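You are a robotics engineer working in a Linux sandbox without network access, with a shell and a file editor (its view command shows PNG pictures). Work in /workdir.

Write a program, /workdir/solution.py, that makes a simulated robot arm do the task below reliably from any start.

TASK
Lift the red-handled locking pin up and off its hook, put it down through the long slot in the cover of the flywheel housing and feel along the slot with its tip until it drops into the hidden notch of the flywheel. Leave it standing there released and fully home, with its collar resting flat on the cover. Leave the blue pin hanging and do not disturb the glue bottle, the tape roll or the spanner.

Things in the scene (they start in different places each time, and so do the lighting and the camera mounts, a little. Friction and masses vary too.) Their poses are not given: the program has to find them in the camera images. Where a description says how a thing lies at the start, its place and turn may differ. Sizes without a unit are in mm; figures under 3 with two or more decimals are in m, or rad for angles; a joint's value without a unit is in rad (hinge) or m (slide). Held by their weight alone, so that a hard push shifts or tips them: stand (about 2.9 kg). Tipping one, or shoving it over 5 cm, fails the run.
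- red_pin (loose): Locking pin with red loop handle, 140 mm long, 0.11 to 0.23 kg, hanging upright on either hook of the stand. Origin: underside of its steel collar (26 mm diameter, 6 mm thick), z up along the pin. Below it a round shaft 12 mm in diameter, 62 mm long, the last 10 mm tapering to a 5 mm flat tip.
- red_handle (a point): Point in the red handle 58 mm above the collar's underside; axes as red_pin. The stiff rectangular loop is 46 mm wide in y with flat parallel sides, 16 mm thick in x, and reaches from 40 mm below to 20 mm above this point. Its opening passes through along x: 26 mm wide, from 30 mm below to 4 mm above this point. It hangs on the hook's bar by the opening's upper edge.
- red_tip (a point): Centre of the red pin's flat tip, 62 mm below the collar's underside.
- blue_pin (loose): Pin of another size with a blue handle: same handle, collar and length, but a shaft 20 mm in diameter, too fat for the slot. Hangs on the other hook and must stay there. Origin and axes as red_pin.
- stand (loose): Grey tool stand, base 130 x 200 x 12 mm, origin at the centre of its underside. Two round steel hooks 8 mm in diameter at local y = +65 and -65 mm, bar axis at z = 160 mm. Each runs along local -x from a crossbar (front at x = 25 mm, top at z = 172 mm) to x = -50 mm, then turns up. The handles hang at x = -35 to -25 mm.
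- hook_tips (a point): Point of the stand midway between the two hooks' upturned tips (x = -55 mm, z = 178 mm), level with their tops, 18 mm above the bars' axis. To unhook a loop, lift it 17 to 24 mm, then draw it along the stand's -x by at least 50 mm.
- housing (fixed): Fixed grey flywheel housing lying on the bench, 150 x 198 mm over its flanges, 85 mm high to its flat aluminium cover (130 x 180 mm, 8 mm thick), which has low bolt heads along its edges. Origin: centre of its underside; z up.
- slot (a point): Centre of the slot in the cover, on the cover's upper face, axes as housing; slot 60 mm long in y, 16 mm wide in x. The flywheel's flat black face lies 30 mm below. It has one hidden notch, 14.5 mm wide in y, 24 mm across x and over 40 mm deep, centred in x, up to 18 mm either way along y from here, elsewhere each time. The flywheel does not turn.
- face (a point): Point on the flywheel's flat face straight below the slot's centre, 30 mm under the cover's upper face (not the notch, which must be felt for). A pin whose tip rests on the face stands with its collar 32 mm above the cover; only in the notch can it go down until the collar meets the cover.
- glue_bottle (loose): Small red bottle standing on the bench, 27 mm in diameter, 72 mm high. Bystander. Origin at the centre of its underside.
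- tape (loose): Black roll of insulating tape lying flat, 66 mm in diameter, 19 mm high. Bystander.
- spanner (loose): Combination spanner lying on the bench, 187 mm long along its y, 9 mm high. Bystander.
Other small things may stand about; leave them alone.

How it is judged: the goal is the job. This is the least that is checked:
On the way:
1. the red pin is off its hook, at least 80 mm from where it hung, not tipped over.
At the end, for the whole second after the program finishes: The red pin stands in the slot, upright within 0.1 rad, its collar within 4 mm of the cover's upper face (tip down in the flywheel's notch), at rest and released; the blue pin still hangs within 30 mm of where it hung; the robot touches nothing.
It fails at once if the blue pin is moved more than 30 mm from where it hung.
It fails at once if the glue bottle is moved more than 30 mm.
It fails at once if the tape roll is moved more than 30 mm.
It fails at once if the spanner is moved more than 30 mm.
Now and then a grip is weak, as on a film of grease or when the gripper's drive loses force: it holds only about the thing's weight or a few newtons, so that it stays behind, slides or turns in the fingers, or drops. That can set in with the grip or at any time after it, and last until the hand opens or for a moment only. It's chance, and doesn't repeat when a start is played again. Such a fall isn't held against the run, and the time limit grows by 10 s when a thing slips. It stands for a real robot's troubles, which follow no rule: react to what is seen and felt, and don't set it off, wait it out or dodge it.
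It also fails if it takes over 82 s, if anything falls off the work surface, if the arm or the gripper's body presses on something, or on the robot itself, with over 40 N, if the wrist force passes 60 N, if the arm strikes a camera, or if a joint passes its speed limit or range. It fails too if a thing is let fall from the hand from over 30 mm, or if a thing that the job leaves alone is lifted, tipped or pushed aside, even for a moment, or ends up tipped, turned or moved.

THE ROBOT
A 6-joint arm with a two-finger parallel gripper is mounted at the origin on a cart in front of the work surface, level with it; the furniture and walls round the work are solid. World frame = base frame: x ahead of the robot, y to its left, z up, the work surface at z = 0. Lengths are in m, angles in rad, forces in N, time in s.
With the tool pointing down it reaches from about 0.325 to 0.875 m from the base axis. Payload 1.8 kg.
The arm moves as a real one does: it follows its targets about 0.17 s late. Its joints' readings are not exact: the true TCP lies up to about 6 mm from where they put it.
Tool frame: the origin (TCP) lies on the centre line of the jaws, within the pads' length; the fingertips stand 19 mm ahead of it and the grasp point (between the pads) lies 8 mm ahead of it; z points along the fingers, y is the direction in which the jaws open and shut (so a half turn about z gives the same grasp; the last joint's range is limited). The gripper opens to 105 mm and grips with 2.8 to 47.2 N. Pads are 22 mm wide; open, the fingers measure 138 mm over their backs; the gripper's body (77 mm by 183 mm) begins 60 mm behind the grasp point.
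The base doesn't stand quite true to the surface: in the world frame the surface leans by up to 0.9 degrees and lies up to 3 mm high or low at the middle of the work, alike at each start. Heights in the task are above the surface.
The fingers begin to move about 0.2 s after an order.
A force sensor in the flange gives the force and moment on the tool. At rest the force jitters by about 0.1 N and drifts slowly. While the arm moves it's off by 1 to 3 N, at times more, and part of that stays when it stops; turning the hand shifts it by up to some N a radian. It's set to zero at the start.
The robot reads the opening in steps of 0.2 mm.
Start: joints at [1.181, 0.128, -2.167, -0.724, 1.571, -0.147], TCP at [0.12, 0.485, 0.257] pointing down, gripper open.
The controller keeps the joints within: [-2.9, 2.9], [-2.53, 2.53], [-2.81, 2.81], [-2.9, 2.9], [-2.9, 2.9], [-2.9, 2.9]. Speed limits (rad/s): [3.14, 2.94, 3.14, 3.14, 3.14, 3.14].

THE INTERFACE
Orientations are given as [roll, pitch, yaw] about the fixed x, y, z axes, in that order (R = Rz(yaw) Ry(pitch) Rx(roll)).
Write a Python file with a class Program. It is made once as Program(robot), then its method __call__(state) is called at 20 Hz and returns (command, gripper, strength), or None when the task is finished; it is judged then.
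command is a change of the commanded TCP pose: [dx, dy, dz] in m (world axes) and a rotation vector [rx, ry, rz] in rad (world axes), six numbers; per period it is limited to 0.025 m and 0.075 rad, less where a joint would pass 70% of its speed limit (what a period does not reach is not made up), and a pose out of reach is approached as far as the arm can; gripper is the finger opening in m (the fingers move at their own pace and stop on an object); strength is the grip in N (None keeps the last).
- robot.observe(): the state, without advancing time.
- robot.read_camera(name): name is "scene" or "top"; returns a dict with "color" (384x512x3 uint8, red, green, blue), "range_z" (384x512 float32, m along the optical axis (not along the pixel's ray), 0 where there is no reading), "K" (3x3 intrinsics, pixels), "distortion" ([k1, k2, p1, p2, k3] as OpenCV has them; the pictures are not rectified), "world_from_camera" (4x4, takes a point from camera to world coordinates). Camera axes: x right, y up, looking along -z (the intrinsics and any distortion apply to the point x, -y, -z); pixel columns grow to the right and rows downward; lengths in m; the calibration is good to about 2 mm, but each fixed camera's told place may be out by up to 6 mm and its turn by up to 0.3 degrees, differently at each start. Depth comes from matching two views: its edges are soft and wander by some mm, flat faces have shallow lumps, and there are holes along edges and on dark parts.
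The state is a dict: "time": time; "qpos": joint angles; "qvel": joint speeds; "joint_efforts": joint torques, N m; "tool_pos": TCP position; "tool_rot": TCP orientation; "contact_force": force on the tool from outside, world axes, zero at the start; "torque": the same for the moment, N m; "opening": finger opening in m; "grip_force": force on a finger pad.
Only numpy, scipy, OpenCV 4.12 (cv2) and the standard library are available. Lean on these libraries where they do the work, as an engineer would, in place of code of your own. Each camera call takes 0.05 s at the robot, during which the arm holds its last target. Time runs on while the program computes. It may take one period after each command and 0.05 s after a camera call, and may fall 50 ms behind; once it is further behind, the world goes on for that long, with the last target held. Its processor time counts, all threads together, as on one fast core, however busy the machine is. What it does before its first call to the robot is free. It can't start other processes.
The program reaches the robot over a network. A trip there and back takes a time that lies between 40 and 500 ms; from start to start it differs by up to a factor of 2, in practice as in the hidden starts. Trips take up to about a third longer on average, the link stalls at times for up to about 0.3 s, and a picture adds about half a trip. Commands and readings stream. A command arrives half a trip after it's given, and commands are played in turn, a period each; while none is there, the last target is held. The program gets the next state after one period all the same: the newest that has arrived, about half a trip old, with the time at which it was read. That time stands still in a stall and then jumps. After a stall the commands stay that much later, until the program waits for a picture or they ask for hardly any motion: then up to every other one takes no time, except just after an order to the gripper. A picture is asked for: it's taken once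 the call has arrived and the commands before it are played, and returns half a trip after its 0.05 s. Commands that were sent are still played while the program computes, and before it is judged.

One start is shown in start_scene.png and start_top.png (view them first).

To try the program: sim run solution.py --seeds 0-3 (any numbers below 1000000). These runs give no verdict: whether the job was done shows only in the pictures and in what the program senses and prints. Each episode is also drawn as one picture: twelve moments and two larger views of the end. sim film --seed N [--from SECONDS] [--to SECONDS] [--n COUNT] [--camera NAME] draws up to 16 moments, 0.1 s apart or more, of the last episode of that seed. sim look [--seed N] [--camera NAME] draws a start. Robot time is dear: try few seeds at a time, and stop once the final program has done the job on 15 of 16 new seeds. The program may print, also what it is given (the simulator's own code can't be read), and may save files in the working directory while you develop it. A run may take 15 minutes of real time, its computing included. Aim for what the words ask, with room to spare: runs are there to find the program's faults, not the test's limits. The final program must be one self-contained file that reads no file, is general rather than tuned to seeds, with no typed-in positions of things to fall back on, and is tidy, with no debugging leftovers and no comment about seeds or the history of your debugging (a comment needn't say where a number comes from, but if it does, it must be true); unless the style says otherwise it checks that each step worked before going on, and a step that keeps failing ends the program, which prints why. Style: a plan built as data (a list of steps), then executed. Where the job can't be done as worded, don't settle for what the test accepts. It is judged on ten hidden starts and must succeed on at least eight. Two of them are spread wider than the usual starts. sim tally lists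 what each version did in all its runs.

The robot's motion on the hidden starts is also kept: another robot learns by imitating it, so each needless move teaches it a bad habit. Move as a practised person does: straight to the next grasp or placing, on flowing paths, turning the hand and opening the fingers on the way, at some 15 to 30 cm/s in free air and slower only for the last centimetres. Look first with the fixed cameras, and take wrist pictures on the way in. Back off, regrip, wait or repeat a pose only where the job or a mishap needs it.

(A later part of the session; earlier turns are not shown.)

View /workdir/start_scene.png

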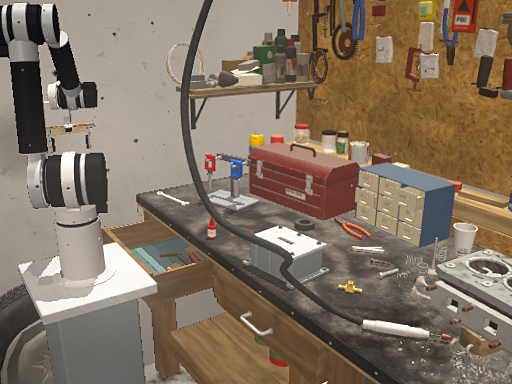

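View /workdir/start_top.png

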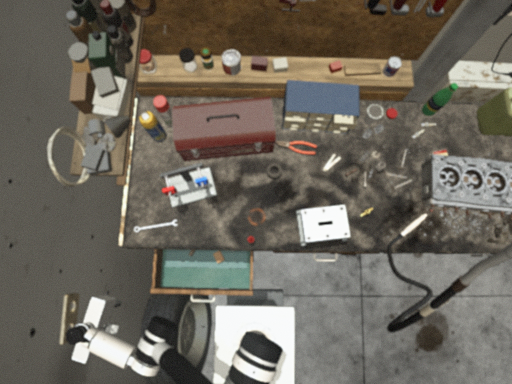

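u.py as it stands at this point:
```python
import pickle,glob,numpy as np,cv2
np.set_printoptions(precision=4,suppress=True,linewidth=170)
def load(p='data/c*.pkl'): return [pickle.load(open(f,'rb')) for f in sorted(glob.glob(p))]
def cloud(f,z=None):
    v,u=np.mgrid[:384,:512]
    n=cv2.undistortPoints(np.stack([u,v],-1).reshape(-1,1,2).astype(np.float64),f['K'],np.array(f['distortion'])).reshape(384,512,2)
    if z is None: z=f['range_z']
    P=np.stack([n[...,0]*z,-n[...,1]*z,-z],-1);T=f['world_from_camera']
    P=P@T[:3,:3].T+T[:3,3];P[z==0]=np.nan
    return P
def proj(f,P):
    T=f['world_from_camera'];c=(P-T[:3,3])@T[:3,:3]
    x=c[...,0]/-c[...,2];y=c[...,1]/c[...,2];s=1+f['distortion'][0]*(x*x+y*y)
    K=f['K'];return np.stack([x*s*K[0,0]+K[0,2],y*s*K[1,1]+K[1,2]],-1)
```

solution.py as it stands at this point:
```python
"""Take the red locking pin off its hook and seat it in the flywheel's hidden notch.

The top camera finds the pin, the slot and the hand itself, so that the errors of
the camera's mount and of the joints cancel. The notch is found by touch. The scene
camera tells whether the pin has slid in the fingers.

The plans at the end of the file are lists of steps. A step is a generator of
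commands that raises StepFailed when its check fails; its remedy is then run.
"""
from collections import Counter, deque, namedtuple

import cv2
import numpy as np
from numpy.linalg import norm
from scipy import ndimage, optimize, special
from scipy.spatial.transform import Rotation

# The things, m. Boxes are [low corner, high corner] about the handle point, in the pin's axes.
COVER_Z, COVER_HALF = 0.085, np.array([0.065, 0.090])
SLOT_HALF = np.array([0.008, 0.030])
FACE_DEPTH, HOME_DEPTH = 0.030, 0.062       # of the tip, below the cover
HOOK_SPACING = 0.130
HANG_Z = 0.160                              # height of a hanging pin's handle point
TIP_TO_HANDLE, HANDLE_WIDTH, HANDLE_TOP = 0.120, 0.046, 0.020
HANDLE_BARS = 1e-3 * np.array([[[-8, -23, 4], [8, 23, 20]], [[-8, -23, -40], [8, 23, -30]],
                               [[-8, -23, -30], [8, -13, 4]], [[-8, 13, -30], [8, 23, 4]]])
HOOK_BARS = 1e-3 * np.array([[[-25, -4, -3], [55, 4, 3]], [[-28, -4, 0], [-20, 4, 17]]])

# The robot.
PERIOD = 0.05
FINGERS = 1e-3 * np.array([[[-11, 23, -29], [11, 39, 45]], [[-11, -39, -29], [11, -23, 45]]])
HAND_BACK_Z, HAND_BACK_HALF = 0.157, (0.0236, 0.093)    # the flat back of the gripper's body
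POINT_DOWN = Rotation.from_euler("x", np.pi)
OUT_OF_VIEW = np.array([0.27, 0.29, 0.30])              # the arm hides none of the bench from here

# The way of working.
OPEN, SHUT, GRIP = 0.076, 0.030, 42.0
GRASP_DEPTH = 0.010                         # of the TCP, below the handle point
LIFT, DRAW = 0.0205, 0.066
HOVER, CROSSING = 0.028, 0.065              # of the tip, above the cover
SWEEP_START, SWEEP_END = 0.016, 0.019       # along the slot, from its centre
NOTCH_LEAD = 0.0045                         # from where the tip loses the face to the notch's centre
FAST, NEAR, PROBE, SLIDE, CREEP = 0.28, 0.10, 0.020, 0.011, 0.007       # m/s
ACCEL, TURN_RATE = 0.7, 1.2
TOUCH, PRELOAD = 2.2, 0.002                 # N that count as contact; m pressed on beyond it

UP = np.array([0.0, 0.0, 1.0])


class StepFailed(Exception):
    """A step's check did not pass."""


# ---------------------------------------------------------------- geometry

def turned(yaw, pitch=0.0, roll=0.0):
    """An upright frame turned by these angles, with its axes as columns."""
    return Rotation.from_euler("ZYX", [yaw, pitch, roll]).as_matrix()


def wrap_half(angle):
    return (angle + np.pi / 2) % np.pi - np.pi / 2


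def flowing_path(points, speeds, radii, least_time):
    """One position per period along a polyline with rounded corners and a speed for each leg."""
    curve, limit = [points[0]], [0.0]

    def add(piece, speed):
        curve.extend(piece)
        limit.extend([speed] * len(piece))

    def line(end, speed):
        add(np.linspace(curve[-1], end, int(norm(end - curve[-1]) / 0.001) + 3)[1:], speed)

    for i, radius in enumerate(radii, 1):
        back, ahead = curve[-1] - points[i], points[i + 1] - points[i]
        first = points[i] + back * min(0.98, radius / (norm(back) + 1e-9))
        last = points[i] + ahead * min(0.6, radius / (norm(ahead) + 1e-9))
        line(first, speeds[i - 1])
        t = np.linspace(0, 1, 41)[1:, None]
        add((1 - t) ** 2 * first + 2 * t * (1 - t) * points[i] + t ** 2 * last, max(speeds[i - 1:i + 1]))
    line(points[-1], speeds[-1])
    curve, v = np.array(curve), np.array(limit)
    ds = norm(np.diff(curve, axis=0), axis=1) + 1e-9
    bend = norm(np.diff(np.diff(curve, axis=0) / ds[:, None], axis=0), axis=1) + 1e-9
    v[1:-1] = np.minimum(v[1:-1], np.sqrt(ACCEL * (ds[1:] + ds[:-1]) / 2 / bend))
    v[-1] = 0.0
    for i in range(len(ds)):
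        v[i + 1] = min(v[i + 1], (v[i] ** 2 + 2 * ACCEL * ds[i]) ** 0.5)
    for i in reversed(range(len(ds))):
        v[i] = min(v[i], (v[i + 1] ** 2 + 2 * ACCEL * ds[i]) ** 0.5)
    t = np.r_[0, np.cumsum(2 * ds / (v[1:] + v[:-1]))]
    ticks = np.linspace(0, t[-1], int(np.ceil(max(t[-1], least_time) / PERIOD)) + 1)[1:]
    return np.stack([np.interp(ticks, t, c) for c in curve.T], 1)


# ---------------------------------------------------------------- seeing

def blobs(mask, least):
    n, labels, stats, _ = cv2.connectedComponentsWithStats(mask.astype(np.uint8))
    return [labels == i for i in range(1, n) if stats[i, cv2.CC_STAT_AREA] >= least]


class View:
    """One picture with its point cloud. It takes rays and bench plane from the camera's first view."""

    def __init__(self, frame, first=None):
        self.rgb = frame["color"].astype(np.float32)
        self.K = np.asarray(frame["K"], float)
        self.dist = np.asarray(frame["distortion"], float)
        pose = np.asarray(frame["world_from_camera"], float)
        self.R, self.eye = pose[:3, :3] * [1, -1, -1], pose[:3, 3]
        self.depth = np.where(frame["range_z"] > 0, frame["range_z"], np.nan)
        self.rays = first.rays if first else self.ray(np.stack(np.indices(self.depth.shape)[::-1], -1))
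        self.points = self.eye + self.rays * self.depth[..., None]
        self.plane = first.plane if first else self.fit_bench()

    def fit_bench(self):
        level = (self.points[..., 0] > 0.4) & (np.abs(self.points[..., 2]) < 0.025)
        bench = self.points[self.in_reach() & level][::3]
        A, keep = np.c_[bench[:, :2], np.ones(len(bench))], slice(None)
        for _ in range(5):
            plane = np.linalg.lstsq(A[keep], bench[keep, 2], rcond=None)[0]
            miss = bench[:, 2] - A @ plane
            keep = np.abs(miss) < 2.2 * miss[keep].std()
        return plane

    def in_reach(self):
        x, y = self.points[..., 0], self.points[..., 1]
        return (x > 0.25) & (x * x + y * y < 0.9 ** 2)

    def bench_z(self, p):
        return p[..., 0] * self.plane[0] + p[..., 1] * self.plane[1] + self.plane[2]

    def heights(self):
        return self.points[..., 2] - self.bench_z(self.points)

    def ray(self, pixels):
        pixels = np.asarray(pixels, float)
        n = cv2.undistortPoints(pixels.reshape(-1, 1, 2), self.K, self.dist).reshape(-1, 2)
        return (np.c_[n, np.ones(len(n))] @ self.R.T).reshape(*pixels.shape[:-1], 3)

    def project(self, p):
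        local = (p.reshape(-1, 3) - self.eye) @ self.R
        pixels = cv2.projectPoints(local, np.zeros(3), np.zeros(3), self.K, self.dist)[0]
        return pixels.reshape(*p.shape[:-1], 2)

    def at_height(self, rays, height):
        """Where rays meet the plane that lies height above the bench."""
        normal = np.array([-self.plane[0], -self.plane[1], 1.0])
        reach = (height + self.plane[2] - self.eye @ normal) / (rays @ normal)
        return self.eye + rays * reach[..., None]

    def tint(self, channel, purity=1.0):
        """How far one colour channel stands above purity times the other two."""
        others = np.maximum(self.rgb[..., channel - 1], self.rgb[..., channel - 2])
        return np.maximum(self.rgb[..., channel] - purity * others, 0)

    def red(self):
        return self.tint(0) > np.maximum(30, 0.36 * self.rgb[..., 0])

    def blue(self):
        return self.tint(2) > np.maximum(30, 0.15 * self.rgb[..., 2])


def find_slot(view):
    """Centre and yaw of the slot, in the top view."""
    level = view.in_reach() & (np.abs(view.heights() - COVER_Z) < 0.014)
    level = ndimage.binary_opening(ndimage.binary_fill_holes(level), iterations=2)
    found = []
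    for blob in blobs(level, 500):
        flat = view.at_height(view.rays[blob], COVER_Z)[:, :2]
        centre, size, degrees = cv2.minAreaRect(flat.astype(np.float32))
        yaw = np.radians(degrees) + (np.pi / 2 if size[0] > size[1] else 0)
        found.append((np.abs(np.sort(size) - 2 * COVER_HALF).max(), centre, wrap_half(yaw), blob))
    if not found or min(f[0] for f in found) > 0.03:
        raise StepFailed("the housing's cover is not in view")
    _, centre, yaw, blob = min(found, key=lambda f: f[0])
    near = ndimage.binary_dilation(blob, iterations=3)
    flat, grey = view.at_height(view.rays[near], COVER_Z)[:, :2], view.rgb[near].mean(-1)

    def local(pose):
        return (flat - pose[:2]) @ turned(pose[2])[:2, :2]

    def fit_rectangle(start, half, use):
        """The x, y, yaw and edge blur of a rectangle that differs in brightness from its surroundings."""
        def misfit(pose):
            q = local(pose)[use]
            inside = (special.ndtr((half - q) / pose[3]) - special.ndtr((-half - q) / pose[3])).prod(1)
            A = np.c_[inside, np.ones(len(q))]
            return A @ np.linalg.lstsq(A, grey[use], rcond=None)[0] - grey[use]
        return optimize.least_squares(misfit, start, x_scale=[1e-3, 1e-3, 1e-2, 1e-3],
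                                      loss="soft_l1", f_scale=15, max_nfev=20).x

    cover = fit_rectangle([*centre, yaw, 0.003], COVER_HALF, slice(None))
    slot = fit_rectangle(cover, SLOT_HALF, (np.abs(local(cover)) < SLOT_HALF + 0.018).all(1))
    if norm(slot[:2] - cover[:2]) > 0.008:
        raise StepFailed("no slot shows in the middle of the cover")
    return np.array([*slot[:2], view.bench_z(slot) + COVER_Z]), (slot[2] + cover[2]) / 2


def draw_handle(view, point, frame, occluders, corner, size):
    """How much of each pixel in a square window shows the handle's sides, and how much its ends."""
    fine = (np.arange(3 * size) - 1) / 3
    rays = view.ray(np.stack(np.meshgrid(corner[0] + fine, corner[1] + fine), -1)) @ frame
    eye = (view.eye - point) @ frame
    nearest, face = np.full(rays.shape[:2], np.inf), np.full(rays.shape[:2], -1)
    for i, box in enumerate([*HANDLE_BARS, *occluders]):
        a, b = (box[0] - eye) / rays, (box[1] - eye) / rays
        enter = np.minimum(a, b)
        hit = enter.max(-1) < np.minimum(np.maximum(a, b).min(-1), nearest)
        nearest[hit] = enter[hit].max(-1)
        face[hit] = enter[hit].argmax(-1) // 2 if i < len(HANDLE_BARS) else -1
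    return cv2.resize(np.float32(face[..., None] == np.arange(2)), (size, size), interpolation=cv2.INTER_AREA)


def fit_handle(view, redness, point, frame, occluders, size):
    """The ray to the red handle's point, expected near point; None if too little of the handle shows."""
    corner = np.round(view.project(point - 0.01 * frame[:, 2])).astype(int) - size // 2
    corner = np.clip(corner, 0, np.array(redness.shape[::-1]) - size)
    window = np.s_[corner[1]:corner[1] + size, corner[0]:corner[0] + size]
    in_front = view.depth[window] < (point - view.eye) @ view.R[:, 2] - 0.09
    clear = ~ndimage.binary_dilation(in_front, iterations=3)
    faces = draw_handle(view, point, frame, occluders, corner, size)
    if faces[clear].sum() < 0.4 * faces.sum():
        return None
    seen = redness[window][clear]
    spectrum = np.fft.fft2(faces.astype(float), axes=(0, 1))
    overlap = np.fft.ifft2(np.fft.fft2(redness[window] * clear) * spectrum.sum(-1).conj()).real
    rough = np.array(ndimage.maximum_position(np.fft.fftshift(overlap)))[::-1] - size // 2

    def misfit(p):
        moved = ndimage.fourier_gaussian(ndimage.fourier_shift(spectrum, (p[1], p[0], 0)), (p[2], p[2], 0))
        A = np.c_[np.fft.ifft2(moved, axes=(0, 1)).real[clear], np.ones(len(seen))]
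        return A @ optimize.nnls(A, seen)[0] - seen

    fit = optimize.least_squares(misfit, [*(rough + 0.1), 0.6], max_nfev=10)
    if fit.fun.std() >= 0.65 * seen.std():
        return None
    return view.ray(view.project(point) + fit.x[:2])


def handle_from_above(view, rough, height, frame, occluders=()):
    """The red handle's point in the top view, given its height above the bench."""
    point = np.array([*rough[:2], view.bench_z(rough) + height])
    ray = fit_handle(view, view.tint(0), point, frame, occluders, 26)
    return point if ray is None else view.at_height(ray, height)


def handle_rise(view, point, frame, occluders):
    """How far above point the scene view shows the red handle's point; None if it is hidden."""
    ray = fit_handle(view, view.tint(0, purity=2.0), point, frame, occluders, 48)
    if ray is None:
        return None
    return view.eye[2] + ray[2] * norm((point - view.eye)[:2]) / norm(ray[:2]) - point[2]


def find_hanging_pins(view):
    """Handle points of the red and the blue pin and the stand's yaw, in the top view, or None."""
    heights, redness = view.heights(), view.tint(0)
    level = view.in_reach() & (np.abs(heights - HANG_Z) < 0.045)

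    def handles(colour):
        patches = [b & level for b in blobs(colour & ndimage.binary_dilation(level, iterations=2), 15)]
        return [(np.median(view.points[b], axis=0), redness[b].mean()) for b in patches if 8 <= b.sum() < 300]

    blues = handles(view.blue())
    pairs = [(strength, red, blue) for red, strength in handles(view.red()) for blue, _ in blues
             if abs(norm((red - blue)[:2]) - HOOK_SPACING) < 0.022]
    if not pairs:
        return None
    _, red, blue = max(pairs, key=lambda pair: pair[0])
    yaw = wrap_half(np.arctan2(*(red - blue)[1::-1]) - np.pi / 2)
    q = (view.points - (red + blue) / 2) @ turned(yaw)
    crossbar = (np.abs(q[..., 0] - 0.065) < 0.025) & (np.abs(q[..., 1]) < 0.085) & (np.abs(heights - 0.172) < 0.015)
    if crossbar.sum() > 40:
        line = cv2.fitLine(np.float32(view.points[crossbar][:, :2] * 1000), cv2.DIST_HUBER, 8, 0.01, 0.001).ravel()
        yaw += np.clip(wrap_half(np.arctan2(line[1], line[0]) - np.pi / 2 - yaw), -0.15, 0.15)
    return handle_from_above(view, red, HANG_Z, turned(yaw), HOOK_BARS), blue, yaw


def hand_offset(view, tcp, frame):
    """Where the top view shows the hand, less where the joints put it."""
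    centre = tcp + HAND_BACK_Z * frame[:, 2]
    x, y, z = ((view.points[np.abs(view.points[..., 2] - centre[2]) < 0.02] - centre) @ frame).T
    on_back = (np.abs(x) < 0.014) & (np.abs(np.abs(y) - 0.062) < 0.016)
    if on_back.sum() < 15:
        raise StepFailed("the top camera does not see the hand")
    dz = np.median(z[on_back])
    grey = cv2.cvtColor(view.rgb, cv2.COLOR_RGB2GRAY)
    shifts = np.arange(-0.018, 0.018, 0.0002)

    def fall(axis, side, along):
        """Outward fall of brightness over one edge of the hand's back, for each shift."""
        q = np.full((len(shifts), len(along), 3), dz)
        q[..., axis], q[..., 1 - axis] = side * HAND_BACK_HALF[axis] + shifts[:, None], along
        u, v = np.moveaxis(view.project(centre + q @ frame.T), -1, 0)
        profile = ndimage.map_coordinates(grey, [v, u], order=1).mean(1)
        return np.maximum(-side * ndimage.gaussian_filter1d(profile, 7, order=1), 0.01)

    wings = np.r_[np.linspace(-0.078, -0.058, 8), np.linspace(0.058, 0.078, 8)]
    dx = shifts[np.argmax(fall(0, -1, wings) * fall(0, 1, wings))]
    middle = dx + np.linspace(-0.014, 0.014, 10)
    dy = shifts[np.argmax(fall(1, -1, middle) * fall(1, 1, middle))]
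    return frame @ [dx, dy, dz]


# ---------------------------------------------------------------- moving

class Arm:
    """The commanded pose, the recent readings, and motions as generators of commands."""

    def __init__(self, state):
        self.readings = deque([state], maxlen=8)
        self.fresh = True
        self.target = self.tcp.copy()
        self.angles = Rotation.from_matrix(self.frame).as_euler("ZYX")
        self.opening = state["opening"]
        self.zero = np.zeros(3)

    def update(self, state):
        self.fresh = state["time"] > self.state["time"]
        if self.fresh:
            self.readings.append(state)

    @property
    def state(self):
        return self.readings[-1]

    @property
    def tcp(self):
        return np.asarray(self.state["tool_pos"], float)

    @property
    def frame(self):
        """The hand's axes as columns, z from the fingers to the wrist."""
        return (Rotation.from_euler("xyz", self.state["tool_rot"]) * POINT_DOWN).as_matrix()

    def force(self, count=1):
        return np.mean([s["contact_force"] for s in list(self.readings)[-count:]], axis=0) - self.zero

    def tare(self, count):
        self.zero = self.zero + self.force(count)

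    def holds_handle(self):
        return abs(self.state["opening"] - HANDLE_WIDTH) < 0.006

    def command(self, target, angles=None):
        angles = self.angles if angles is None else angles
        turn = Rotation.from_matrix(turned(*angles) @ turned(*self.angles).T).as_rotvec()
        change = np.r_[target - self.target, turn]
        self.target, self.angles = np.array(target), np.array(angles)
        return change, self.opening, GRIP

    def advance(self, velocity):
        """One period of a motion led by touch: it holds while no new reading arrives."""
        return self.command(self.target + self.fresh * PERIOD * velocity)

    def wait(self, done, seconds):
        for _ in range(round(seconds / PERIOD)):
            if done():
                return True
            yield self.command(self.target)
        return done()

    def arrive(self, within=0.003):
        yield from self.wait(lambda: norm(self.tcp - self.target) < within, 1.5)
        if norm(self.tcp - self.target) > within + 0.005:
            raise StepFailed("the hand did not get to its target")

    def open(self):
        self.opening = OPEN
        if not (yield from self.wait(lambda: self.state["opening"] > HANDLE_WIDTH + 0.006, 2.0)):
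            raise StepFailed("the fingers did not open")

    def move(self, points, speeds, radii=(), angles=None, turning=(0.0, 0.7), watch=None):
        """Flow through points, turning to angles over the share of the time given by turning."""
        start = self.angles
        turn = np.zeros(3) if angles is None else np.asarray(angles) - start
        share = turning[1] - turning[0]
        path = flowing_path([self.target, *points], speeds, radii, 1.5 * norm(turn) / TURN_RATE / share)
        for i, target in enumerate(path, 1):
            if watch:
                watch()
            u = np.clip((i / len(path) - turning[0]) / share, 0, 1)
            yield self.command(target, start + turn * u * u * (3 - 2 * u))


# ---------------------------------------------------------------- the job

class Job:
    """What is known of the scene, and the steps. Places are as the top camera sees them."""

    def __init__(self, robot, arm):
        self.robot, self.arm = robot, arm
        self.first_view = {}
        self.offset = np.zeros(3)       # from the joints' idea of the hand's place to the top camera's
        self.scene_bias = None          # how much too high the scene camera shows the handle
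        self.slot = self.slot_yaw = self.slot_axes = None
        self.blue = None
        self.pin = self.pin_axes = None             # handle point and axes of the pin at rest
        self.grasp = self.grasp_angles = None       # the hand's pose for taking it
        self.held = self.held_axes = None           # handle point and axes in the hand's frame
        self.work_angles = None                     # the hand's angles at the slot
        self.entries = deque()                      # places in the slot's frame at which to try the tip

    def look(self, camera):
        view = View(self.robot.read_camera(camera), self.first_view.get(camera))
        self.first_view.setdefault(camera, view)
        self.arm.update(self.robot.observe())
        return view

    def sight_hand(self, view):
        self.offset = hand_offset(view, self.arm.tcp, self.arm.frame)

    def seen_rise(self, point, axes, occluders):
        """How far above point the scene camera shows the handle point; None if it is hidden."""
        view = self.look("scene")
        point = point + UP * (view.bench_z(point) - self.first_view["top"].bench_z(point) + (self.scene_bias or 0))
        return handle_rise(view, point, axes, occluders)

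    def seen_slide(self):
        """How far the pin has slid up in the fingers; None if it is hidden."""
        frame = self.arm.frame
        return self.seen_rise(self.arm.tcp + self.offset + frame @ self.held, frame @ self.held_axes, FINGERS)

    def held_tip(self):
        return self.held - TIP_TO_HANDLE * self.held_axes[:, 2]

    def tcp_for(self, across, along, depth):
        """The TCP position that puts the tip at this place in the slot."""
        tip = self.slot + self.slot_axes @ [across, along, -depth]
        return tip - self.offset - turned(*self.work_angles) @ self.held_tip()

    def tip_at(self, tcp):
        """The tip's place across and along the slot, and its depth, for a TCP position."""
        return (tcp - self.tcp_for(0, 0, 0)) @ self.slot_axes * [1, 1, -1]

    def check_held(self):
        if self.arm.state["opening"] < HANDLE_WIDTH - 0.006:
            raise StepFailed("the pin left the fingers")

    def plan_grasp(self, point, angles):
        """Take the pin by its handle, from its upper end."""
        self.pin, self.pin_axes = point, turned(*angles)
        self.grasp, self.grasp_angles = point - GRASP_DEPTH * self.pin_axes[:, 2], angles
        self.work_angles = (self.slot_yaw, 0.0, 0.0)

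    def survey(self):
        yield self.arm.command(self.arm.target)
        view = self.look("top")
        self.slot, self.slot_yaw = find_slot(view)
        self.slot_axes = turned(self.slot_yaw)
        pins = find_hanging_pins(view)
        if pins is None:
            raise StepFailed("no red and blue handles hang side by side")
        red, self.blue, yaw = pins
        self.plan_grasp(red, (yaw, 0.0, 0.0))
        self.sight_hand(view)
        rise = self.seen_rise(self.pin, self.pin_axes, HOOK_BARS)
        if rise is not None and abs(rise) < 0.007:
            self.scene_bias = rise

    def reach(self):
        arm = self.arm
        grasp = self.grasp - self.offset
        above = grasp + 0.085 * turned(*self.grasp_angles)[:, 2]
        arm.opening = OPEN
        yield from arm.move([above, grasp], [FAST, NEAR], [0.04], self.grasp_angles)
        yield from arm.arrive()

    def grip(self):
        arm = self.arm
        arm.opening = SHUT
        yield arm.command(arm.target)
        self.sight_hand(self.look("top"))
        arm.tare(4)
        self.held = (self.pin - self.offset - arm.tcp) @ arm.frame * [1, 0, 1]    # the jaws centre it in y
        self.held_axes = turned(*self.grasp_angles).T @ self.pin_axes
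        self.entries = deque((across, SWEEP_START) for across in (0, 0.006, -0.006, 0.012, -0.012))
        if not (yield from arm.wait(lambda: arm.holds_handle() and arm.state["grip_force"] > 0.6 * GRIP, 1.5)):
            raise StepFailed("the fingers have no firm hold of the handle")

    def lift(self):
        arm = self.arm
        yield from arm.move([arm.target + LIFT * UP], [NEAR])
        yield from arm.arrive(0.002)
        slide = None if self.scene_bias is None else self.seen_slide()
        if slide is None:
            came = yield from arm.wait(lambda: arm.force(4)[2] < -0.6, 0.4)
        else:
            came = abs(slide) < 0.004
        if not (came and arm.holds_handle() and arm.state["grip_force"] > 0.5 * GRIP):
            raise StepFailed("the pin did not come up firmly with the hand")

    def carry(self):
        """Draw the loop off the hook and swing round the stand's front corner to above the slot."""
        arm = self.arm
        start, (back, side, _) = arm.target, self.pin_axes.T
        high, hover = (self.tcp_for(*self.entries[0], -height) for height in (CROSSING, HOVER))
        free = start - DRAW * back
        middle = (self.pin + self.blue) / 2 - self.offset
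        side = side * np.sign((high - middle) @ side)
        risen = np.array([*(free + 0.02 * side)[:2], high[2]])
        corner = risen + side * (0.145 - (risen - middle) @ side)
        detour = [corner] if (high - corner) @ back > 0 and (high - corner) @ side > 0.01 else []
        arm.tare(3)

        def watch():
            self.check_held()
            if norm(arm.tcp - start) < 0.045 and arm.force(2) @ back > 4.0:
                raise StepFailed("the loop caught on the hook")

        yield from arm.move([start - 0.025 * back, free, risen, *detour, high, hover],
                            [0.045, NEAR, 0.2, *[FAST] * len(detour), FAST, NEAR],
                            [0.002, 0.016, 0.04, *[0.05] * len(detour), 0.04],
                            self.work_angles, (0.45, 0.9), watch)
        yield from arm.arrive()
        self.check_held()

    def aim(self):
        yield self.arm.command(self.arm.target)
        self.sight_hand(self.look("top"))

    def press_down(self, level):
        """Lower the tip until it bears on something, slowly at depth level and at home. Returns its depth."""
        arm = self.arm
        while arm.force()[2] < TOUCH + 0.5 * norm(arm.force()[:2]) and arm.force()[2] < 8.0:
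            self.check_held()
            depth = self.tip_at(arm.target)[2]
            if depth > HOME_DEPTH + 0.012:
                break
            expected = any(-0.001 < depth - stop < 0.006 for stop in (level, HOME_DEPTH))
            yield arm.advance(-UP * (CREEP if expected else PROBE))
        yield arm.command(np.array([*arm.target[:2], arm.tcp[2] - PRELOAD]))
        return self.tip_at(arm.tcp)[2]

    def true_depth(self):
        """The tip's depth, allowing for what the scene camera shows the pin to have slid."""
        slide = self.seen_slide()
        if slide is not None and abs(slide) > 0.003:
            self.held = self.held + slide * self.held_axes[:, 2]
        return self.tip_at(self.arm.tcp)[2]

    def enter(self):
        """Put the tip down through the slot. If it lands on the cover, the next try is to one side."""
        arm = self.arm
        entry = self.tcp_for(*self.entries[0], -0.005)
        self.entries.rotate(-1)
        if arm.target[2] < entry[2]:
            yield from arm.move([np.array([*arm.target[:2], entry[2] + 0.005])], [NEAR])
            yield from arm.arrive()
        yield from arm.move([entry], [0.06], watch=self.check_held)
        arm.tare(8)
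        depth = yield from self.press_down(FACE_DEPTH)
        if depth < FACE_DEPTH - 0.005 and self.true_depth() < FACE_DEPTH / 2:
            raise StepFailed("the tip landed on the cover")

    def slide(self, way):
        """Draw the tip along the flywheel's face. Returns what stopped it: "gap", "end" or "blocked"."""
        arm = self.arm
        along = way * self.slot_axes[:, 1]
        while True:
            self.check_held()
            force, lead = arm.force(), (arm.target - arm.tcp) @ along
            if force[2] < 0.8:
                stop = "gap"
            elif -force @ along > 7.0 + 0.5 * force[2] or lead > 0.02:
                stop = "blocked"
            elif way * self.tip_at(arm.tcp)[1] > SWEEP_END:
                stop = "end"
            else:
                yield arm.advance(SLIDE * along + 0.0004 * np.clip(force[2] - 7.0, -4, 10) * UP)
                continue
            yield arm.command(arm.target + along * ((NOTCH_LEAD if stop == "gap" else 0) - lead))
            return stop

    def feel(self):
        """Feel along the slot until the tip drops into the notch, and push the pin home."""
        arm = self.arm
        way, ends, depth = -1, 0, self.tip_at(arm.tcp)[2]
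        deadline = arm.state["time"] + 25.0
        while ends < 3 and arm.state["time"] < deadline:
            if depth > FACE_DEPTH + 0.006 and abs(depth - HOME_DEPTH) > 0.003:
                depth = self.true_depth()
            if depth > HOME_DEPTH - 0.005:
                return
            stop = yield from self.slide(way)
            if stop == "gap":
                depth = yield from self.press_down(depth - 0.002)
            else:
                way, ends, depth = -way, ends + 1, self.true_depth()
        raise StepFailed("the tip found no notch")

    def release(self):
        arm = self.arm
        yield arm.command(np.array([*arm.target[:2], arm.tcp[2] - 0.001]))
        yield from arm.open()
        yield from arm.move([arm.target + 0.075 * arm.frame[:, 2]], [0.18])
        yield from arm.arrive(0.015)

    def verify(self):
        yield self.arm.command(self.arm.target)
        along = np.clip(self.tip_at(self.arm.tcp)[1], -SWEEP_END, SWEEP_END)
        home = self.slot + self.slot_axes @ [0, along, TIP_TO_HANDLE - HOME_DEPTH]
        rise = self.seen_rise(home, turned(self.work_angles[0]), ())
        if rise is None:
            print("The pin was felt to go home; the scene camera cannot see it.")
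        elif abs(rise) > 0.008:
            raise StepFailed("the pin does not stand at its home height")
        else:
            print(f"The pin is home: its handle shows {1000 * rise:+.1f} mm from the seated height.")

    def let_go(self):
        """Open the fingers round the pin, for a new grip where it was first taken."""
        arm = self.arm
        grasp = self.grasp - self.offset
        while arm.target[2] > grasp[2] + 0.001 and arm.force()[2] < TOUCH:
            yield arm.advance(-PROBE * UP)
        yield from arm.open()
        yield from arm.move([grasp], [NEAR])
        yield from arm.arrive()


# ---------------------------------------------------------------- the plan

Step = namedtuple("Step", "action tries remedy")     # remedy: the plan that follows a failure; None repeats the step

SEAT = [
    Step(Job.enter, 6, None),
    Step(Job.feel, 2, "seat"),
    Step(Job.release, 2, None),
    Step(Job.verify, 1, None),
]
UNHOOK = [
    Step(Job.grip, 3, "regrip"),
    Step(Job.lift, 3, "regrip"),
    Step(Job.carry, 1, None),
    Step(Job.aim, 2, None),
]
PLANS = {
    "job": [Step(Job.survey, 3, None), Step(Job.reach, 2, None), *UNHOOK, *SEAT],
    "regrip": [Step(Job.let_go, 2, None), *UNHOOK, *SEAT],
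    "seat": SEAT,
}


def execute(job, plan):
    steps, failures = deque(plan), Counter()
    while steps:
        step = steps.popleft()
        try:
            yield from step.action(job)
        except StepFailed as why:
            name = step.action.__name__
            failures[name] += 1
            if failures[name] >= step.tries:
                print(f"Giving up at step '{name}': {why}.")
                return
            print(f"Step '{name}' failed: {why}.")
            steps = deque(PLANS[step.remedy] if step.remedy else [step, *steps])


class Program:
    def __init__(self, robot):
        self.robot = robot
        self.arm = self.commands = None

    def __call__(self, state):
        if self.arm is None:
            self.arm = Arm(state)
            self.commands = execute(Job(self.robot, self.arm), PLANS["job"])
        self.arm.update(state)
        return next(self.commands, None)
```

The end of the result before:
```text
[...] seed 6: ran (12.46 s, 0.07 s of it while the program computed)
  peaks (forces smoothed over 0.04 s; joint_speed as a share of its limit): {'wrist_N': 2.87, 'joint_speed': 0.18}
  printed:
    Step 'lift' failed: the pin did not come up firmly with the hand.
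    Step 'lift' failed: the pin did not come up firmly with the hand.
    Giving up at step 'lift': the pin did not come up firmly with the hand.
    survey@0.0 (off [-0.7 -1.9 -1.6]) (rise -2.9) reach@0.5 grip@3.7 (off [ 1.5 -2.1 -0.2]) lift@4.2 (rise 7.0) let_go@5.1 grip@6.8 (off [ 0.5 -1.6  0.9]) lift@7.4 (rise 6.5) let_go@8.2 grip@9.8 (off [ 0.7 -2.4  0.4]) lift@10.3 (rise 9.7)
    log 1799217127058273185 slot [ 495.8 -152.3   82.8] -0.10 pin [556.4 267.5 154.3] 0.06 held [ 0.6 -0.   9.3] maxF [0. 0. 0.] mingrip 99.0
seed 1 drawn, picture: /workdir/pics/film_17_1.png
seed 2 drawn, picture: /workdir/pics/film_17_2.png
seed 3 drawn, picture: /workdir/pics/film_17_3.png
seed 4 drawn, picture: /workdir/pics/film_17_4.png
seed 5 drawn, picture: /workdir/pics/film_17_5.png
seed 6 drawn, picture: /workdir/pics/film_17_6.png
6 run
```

```bash
cd /workdir; cat > p3.py <<'E'
from u import *
from solution import *
cols=[]
for log,pics in load('data/g*.pkl')[-6:]:
  col=[];p=[s for t,c,f,s in pics if t=='grip'][0]['tool_pos']
  sc=[x for x in pics if x[1]=='scene'][:2]
  for tag,c,f,st in sc:
    v=View(f);q=p if tag=='survey' else st['tool_pos']-UP*(.06 if tag=='verify' else 0);u0,v0=np.round(v.project(q)).astype(int)-24
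    w=np.s_[v0:v0+48,u0:u0+48]
    col+=[f['color'][w][...,::-1],cv2.cvtColor(np.uint8(v.tint(0,2)[w]),cv2.COLOR_GRAY2BGR)]
  cols.append(cv2.resize(np.vstack(col),None,fx=6,fy=6,interpolation=0))
cv2.imwrite('pics/lift.png',np.hstack(cols))
E
python3 p3.py
```

View /workdir/pics/lift.png

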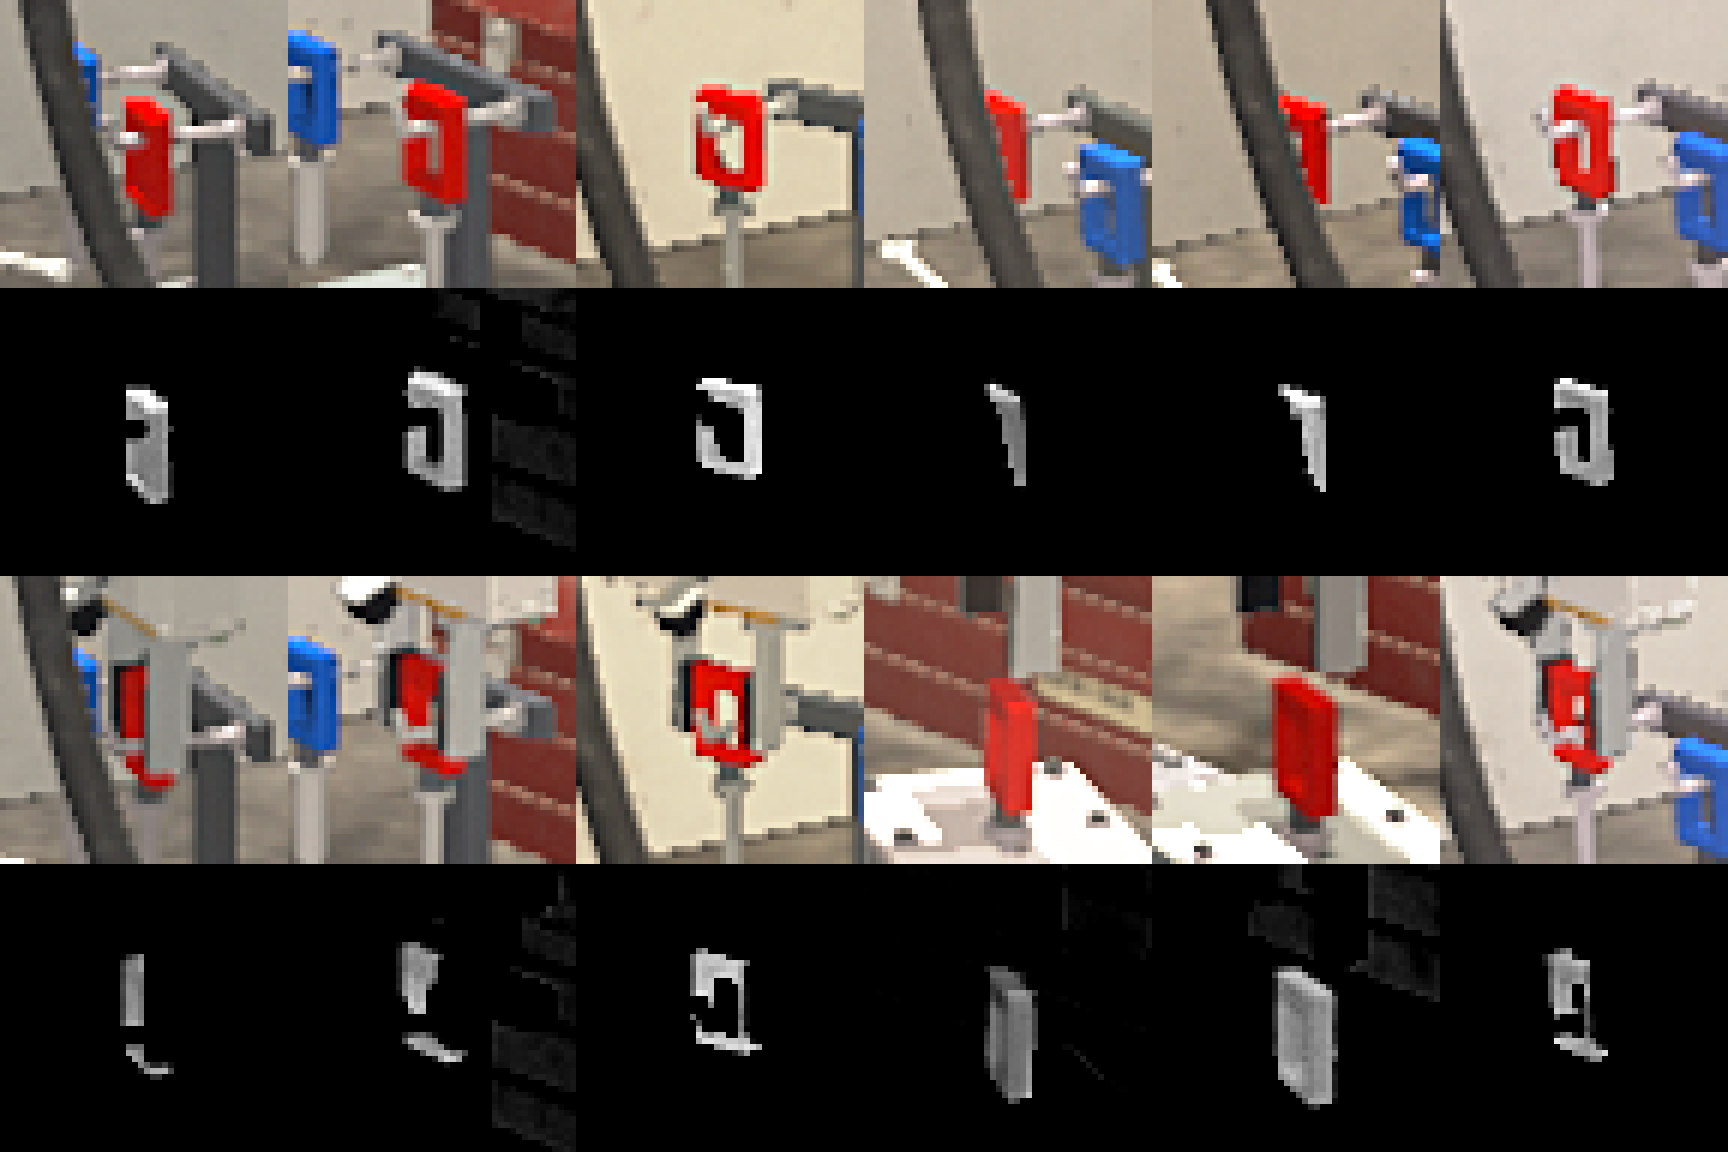

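```bash
cd /workdir; cat > ed.py <<'E'
s=open('solution.py').read()
def cut(a,b,new):
    global s
    i=s.index(a);j=s.index(b,i);s=s[:i]+new+s[j:]
def rep(a,b):
    global s
    assert s.count(a)==1,(s.count(a),a);s=s.replace(a,b)
def save(): open('solution.py','w').write(s)
E
cat > e1.py <<'E'
from ed import *
cut('def draw_handle','def find_hanging_pins','''def draw_handle(view, point, frame, corner, size):
    """How much of each pixel in a square window shows a hanging handle's sides, and how much its ends."""
    fine = (np.arange(3 * size) - 1) / 3
    rays = view.ray(np.stack(np.meshgrid(corner[0] + fine, corner[1] + fine), -1)) @ frame
    eye = (view.eye - point) @ frame
    nearest, face = np.full(rays.shape[:2], np.inf), np.full(rays.shape[:2], -1)
    for i, box in enumerate([*HANDLE_BARS, *HOOK_BARS]):
        a, b = (box[0] - eye) / rays, (box[1] - eye) / rays
        enter = np.minimum(a, b)
        hit = enter.max(-1) < np.minimum(np.maximum(a, b).min(-1), nearest)
        nearest[hit] = enter[hit].max(-1)
        face[hit] = enter[hit].argmax(-1) // 2 if i < len(HANDLE_BARS) else -1
    return cv2.resize(np.float32(face[..., None] == np.arange(2)), (size, size), interpolation=cv2.INTER_AREA)


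def fit_handle(view, rough, yaw, size=26):
    """The hanging red handle's point, by matching its drawing to the redness of the top view."""
    point = np.array([*rough[:2], view.bench_z(rough) + HANG_Z])
    pixel = view.project(point)
    corner = np.round(pixel).astype(int) - size // 2
    seen = view.tint(0)[corner[1]:corner[1] + size, corner[0]:corner[0] + size].ravel()
    spectrum = np.fft.fft2(draw_handle(view, point, turned(yaw), corner, size).astype(float), axes=(0, 1))

    def misfit(p):
        moved = ndimage.fourier_gaussian(ndimage.fourier_shift(spectrum, (p[1], p[0], 0)), (p[2], p[2], 0))
        A = np.c_[np.fft.ifft2(moved, axes=(0, 1)).real.reshape(-1, 2), np.ones(len(seen))]
        return A @ optimize.nnls(A, seen)[0] - seen

    shift = optimize.least_squares(misfit, [0.1, 0.1, 0.6], max_nfev=15).x[:2]
    return view.at_height(view.ray(pixel + shift), HANG_Z)


def handle_rise(view, point, frame):
    """The least and the most by which the red handle stands above point, in the scene view.

    Its highest pixel gives the one bound and its lowest the other, whatever hides the rest.
    """
    corners = view.project(point + np.array(list(product(*HANDLE_BOX.T))) @ frame.T)
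    low, high = corners.min(0), corners.max(0)
    per_row = 0.01 / (view.project(point) - view.project(point + 0.01 * UP))[1]
    v, u = np.ogrid[:view.depth.shape[0], :view.depth.shape[1]]
    window = (u > low[0] - 6) & (u < high[0] + 6) & (v > low[1] - 0.05 / per_row) & (v < high[1] + 0.05 / per_row)
    elsewhere = np.abs(view.depth - (point - view.eye) @ view.R[:, 2]) > 0.1
    patches = blobs(window & (view.tint(0, purity=2.0) > 40), 4)
    patches = [b for b in patches if elsewhere[b].mean() < 0.4]
    if not patches:
        return -np.inf, np.inf
    rows = np.nonzero(np.any(patches, axis=(0, 2)))[0]
    return (low[1] - rows[0] + 1) * per_row, (high[1] - rows[-1] - 1) * per_row


''')
rep("return handle_from_above(view, red, HANG_Z, turned(yaw), HOOK_BARS), blue, yaw\n",'''return fit_handle(view, red, yaw), blue, yaw


def find_loose_pin(view, first):
    """Points on the red handle and on the whole pin, where the top view differs from the first one."""
    raised = ndimage.uniform_filter(np.nan_to_num(first.depth - view.depth).clip(-0.02, 0.02), 3) > 0.005
    valid = view.in_reach() & (view.heights() > -0.01) & (view.heights() < 0.22)
    patches = blobs(view.red() & (view.tint(0) > first.tint(0) + 50), 15)
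    patches = [b for b in patches if (b & valid).sum() >= 12]
    if not patches:
        raise StepFailed("the red pin is nowhere in view")
    handle = max(patches, key=np.sum)
    labels = ndimage.label(ndimage.binary_dilation(raised | handle))[0]
    whole = (labels == labels[handle][0]) & (raised | handle)
    return view.points[handle & valid], view.points[whole & valid]


def lying_pose(handle, whole):
    """A fallen pin's handle point, its axis from tip to handle, and its handle's level width."""
    middle = handle.mean(0)
    near = whole[norm((whole - middle)[:, :2], axis=1) < 0.12] - middle
    shaft = near[norm(near[:, :2], axis=1) > 0.045]
    if len(shaft) < 8:
        raise StepFailed("the fallen pin's shaft does not show")
    ahead, side, _ = turned(np.arctan2(*np.median(shaft, axis=0)[1::-1])).T
    flat = np.ptp(np.percentile(handle @ side, [3, 97])) > 0.032
    width, tall = (HANDLE_WIDTH, HANDLE_THICKNESS) if flat else (HANDLE_THICKNESS, HANDLE_WIDTH)
    waist = np.abs((handle - middle) @ ahead) < 0.015
    high = np.percentile(handle[waist, 2], 85) - tall / 2
    beyond = shaft[shaft @ ahead >= np.percentile(shaft @ ahead, 40)]
    low = middle[2] + np.percentile(beyond[:, 2], 85) - SHAFT_RADIUS
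    axis = (high - low) * UP - np.mean(beyond @ ahead) * ahead
    axis /= norm(axis)
    return np.array([*middle[:2], high]) + 0.009 * axis, axis, width


def hand_fits(points, tcp, frame):
    """Whether the open fingers and the gripper's body keep clear of the points."""
    x, y, z = ((points - tcp) @ frame).T
    fingers = (np.abs(x) < 0.012) & (np.abs(y) < OPEN / 2 + 0.017) & (z > 0.01)
    body = (np.abs(x) < 0.04) & (np.abs(y) < 0.095) & (z > 0.05)
    return np.sum(fingers | body) < 6
''')
rep("import Counter, deque, namedtuple\n","import Counter, deque, namedtuple\nfrom itertools import product\n")
rep("TIP_TO_HANDLE, HANDLE_WIDTH, HANDLE_TOP = 0.120, 0.046, 0.020\n","""TIP_TO_HANDLE, SHAFT_RADIUS = 0.120, 0.006
HANDLE_WIDTH, HANDLE_THICKNESS, HANDLE_TOP = 0.046, 0.016, 0.020
HANDLE_BOX = 1e-3 * np.array([[-8, -23, -40], [8, 23, 20]])
""")
cut("FINGERS = ","HAND_BACK_Z,","FINGER_REACH, PAD_HALF = 0.019, 0.011\n")
rep('''did not pass."""
''','''did not pass."""


class PinLost(StepFailed):
    """The pin is no longer between the fingers."""
''')
cut("    def holds_handle","    def command","")
rep('''        self.target = self.tcp.copy()
        self.angles = Rotation.from_matrix(self.frame).as_euler("ZYX")
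''','''        self.target, self.angles = self.tcp.copy(), Rotation.from_matrix(self.frame).as_euler("ZYX")
''')
rep("        self.scene_bias = None          #","        self.scene_bias = 0.0           #")
rep("        self.entries = deque()  ","""        self.width = HANDLE_WIDTH                   # of the handle between the jaws
        self.doubt = 0.0                            # in the tip's place along the slot
        self.entries = deque()  """)
cut("    def seen_rise","    def held_tip",'''    def seen_rise(self, point, axes):
        """Bounds on how far above point the scene camera shows the handle point."""
        view = self.look("scene")
        level = view.bench_z(point) - self.first_view["top"].bench_z(point) + self.scene_bias
        return handle_rise(view, point + level * UP, axes)

    def seen_slide(self):
        """Bounds on how far the pin has slid up in the fingers."""
        frame = self.arm.frame
        return self.seen_rise(self.arm.tcp + self.offset + frame @ self.held, frame @ self.held_axes)

''')
cut("    def check_held","    def survey",'''    def firm_hold(self):
        return abs(self.arm.state["opening"] - self.width) < 0.006 and self.arm.state["grip_force"] > 0.5 * GRIP

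    def check_held(self):
        if self.arm.state["opening"] < self.width - 0.006:
            raise PinLost("the pin left the fingers")

    def plan_upright_grasp(self, point, yaw, lean=0.0):
        """Take a hanging or standing pin along its own axis."""
        self.pin, self.pin_axes, self.width = point, turned(yaw, lean), HANDLE_WIDTH
        self.grasp, self.grasp_angles = point - GRASP_DEPTH * self.pin_axes[:, 2], (yaw, lean, 0.0)
        self.work_angles, self.doubt = (self.slot_yaw, 0.0, 0.0), 0.0

    def plan_lying_grasp(self, view, point, axis, width):
        """Take a fallen pin with the hand leaning to the handle's end; leaning the other way stands it up."""
        bearing = np.arctan2(point[1], point[0])
        yaw = bearing + wrap_half(np.arctan2(axis[1], axis[0]) - bearing)
        lean = np.arctan2(axis @ turned(yaw)[:, 0], axis[2])
        way = np.sign(lean)
        self.pin, self.pin_axes, self.width, self.doubt = point, turned(yaw, lean), width, 0.012
        about = view.points[view.in_reach() & (view.heights() < 0.25)]
        for tilt in (0.55, 0.7, 0.4, 0.85):
            frame = turned(yaw, way * tilt)
            self.grasp = point - GRASP_DEPTH * axis
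            if width == HANDLE_WIDTH:       # lying flat: the fingertips stay just above its underside
                self.grasp += UP * (FINGER_REACH * np.cos(tilt) + PAD_HALF * np.sin(tilt) - 0.007)
            if hand_fits(about, self.grasp, frame):
                self.grasp_angles = (yaw, way * tilt, 0.0)
                self.work_angles = (self.slot_yaw + way * np.pi / 2, way * tilt - lean, 0.0)
                return
        raise StepFailed("there is no room for the hand at the fallen pin")

''')
rep("self.plan_grasp(red, (yaw, 0.0, 0.0))","self.plan_upright_grasp(red, yaw)")
cut("        rise = self.seen_rise(self.pin","    def carry",'''        least, most = self.seen_rise(self.pin, self.pin_axes)
        if most - least < 0.005:
            self.scene_bias = np.clip((least + most) / 2, -0.005, 0.005)

    def reach(self):
        arm = self.arm
        grasp, out = self.grasp - self.offset, turned(*self.grasp_angles)[:, 2]
        above = grasp + out * max(0.07, (OVERHEAD - grasp[2]) / out[2])
        arm.opening = OPEN
        yield from arm.move([above, grasp], [FAST, NEAR], [0.04], self.grasp_angles, (0.0, 0.55))
        yield from arm.arrive()

    def grip(self):
        arm = self.arm
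        arm.opening = self.width - 0.014
        yield arm.command(arm.target)
        if not self.doubt:
            self.sight_hand(self.look("top"))
        arm.tare(4)
        self.held = (self.pin - self.offset - arm.tcp) @ arm.frame * [1, 0, 1]    # the jaws centre it in y
        self.held_axes = turned(*self.grasp_angles).T @ self.pin_axes
        self.entries = deque((across, SWEEP_START - self.doubt) for across in (0, 0.006, -0.006, 0.012, -0.012))
        if not (yield from arm.wait(self.firm_hold, 1.2)):
            raise StepFailed("the fingers have no firm hold of the handle")

    def lift(self):
        """Lift the loop clear of the hook's tip; the pin must be seen to rise, or its weight be felt."""
        arm = self.arm
        yield from arm.move([arm.target + LIFT * UP], [NEAR])
        yield from arm.arrive(0.002)
        least, most = self.seen_slide()
        came = most > -0.0045 and (least > -0.0045 or (yield from arm.wait(lambda: arm.force(4)[2] < -0.6, 0.4)))
        if not (came and self.firm_hold()):
            raise StepFailed("the pin did not come up firmly with the hand")

''')
rep("OPEN, SHUT, GRIP = 0.076, 0.030, 42.0\n","OPEN, GRIP = 0.076, 42.0\nOVERHEAD = 0.235                            # TCP height at which the fingers pass over the stand\n")
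cut("        slide = self.seen_slide()\n        if slide is not None and abs","        return self.tip_at(self.arm.tcp)[2]",'''        least, most = self.seen_slide()
        slide = min(max(least, 0.0), most)
        if abs(slide) > 0.004:
            self.held = self.held + slide * self.held_axes[:, 2]
''')
cut("        rise = self.seen_rise(home","# ---------------------------------------------------------------- the plan",'''        least, most = self.seen_rise(home, turned(*self.work_angles) @ self.held_axes)
        if least > 0.008 or not -0.008 < most < 0.024:
            raise StepFailed("the handle is not seen at its seated height")
        print("The pin is home.")

    def let_go(self):
        """Set the pin back on its hook and open the fingers round it, for a new grip."""
        arm = self.arm
        grasp = self.grasp - self.offset
        if norm((arm.tcp - grasp)[:2]) > 0.04:
            raise StepFailed("the pin is too far from its hook to be set back")
        yield from arm.move([np.array([*grasp[:2], arm.target[2]])], [NEAR])
        yield from arm.arrive()
        while arm.target[2] > grasp[2] + 0.001 and arm.force()[2] < TOUCH:
            yield arm.advance(-PROBE * UP)
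        yield from arm.open()
        yield from arm.move([grasp], [NEAR])
        yield from arm.arrive()

    def locate(self):
        """Move the arm out of the top view and find the pin. Returns the plan that suits how it rests."""
        arm = self.arm
        yield from arm.open()
        clear = np.array([*arm.target[:2], max(OUT_OF_VIEW[2], arm.target[2] + 0.02)])
        yield from arm.move([clear, OUT_OF_VIEW], [0.2, FAST], [0.03], (0.0, 0.0, 0.0), (0.3, 1.0))
        yield from arm.arrive(0.01)
        view = self.look("top")
        pins = find_hanging_pins(view)
        if pins and abs((pins[0] - self.hook) @ self.stand_axes[:, 1]) < 0.015:
            self.plan_upright_grasp(pins[0], pins[2])
            return "hanging"
        handle, whole = find_loose_pin(view, self.first_view["top"])
        crown = np.median(handle[handle[:, 2] > np.percentile(handle[:, 2], 90) - 0.008], axis=0)
        across, along, height = (crown - self.slot) @ self.slot_axes
        proud = height - (TIP_TO_HANDLE + HANDLE_TOP - HOME_DEPTH)
        if abs(across) < 0.012 and abs(along) < 0.03 and abs(proud) < 0.006:
            print("The pin is home.")
            return "done"
        if abs(across) < 0.04 and abs(along) < 0.06 and proud > 0:
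            lean = np.arctan2(across, height + FACE_DEPTH / 2)
            self.plan_upright_grasp(crown - HANDLE_TOP * turned(self.slot_yaw, lean)[:, 2], self.slot_yaw, lean)
        else:
            self.plan_lying_grasp(view, *lying_pose(handle, whole))
        return "loose"

    def stand_up(self):
        """Lift a pin that was picked up again, and turn it upright on the way to the slot."""
        arm = self.arm
        hover = self.tcp_for(*self.entries[0], -HOVER)
        level = OVERHEAD + (0.09 if self.doubt else 0.02)
        yield from arm.move([np.array([*arm.target[:2], level]), np.array([*hover[:2], level]), hover],
                            [0.2, FAST, 0.15], [0.04, 0.04], self.work_angles, (0.25, 0.9), self.check_held)
        yield from arm.arrive()


''')
rep("        self.blue = None\n","        self.hook = self.stand = self.stand_axes = None     # where the red pin hung; midway between the pins\n")
rep("        red, self.blue, yaw = pins\n","        red, blue, yaw = pins\n        self.hook, self.stand, self.stand_axes = red, (red + blue) / 2, turned(yaw)\n")
rep("middle = (self.pin + self.blue) / 2 - self.offset","middle = self.stand - self.offset")
cut("Step = namedtuple","class Program",'''# remedy names the plan that follows a failure; None repeats the step. A lost pin is always searched for.
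Step = namedtuple("Step", "action tries remedy")

UNHOOK = [
    Step(Job.grip, 4, "regrip"),
    Step(Job.lift, 4, "regrip"),
    Step(Job.carry, 3, "regrip"),
    Step(Job.aim, 2, None),
]
SEAT = [
    Step(Job.enter, 8, None),
    Step(Job.feel, 3, "seat"),
    Step(Job.release, 2, None),
    Step(Job.verify, 3, "search"),
]
PLANS = {
    "job": [Step(Job.survey, 3, None), Step(Job.reach, 2, "search"), *UNHOOK, *SEAT],
    "regrip": [Step(Job.let_go, 2, None), *UNHOOK, *SEAT],
    "seat": SEAT,
    "search": [Step(Job.locate, 2, None)],
    "hanging": [Step(Job.reach, 2, "search"), *UNHOOK, *SEAT],
    "loose": [Step(Job.reach, 2, "search"), Step(Job.grip, 4, "search"), Step(Job.stand_up, 3, None), *SEAT],
    "done": [],
}


def execute(job, plan):
    """Run the steps in turn. A step may return the name of a plan to go on with."""
    steps, failures = deque(plan), Counter()
    while steps:
        step = steps.popleft()
        try:
            sequel = yield from step.action(job)
        except StepFailed as why:
            name = step.action.__name__
            failures[name] += 1
            if failures[name] >= step.tries:
                print(f"Giving up at step '{name}': {why}.")
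                return
            print(f"Step '{name}' failed: {why}.")
            sequel = "search" if isinstance(why, PinLost) else step.remedy
            steps.appendleft(step)
        if sequel:
            steps = deque(PLANS[sequel])


''')
save()
w=open('wrap.txt').read().replace("(None if r is None else round(r*1e3,1))","(np.array(r)*1e3)");open('wrap.txt','w').write(w)
E
python3 e1.py; cat > t4.py <<'E'
from u import *
from solution import *
np.set_printoptions(precision=1)
for log,pics in load('data/g*.pkl'):
  top=View(pics[0][2]);red,blue,yaw=find_hanging_pins(top);slot,hy=find_slot(top);first=None;o=[]
  for tag,c,f,st in pics[1:]:
    if tag=='grip': p0=st['tool_pos']
    if c!='scene':continue
    v=View(f,first);first=first or v
    p,y=(red,yaw) if tag=='survey' else (red+st['tool_pos']-p0,yaw) if tag=='lift' else (slot+UP*.058,hy)
    o.append((tag,np.array(handle_rise(v,p+UP*(v.bench_z(p)-top.bench_z(p)),turned(y)))*1e3))
  print(*['%s %s'%x for x in o])
E
python3 t4.py
```

```text
survey [-1.3 -0.5] lift [-0.3 -3.1] lift [-1.7 -1. ] lift [ 0.4 -2.4]
survey [ 1.3 -1.3] lift [-0.1  0.8] lift [ 0.  -2.6] lift [-0.8  0. ]
survey [-5.7 -3.2] lift [-2.5 -3.8] verify [-3.1 -1.5]
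survey [-3.8  3.9] verify [-0.7 -0.7]
survey [-1.1  2.6] verify [-1.3 -0.4]
survey [-2.2  0.4] lift [ 1.  -0.1] lift [-0.6 -1.7] lift [0.2 2.7]
```

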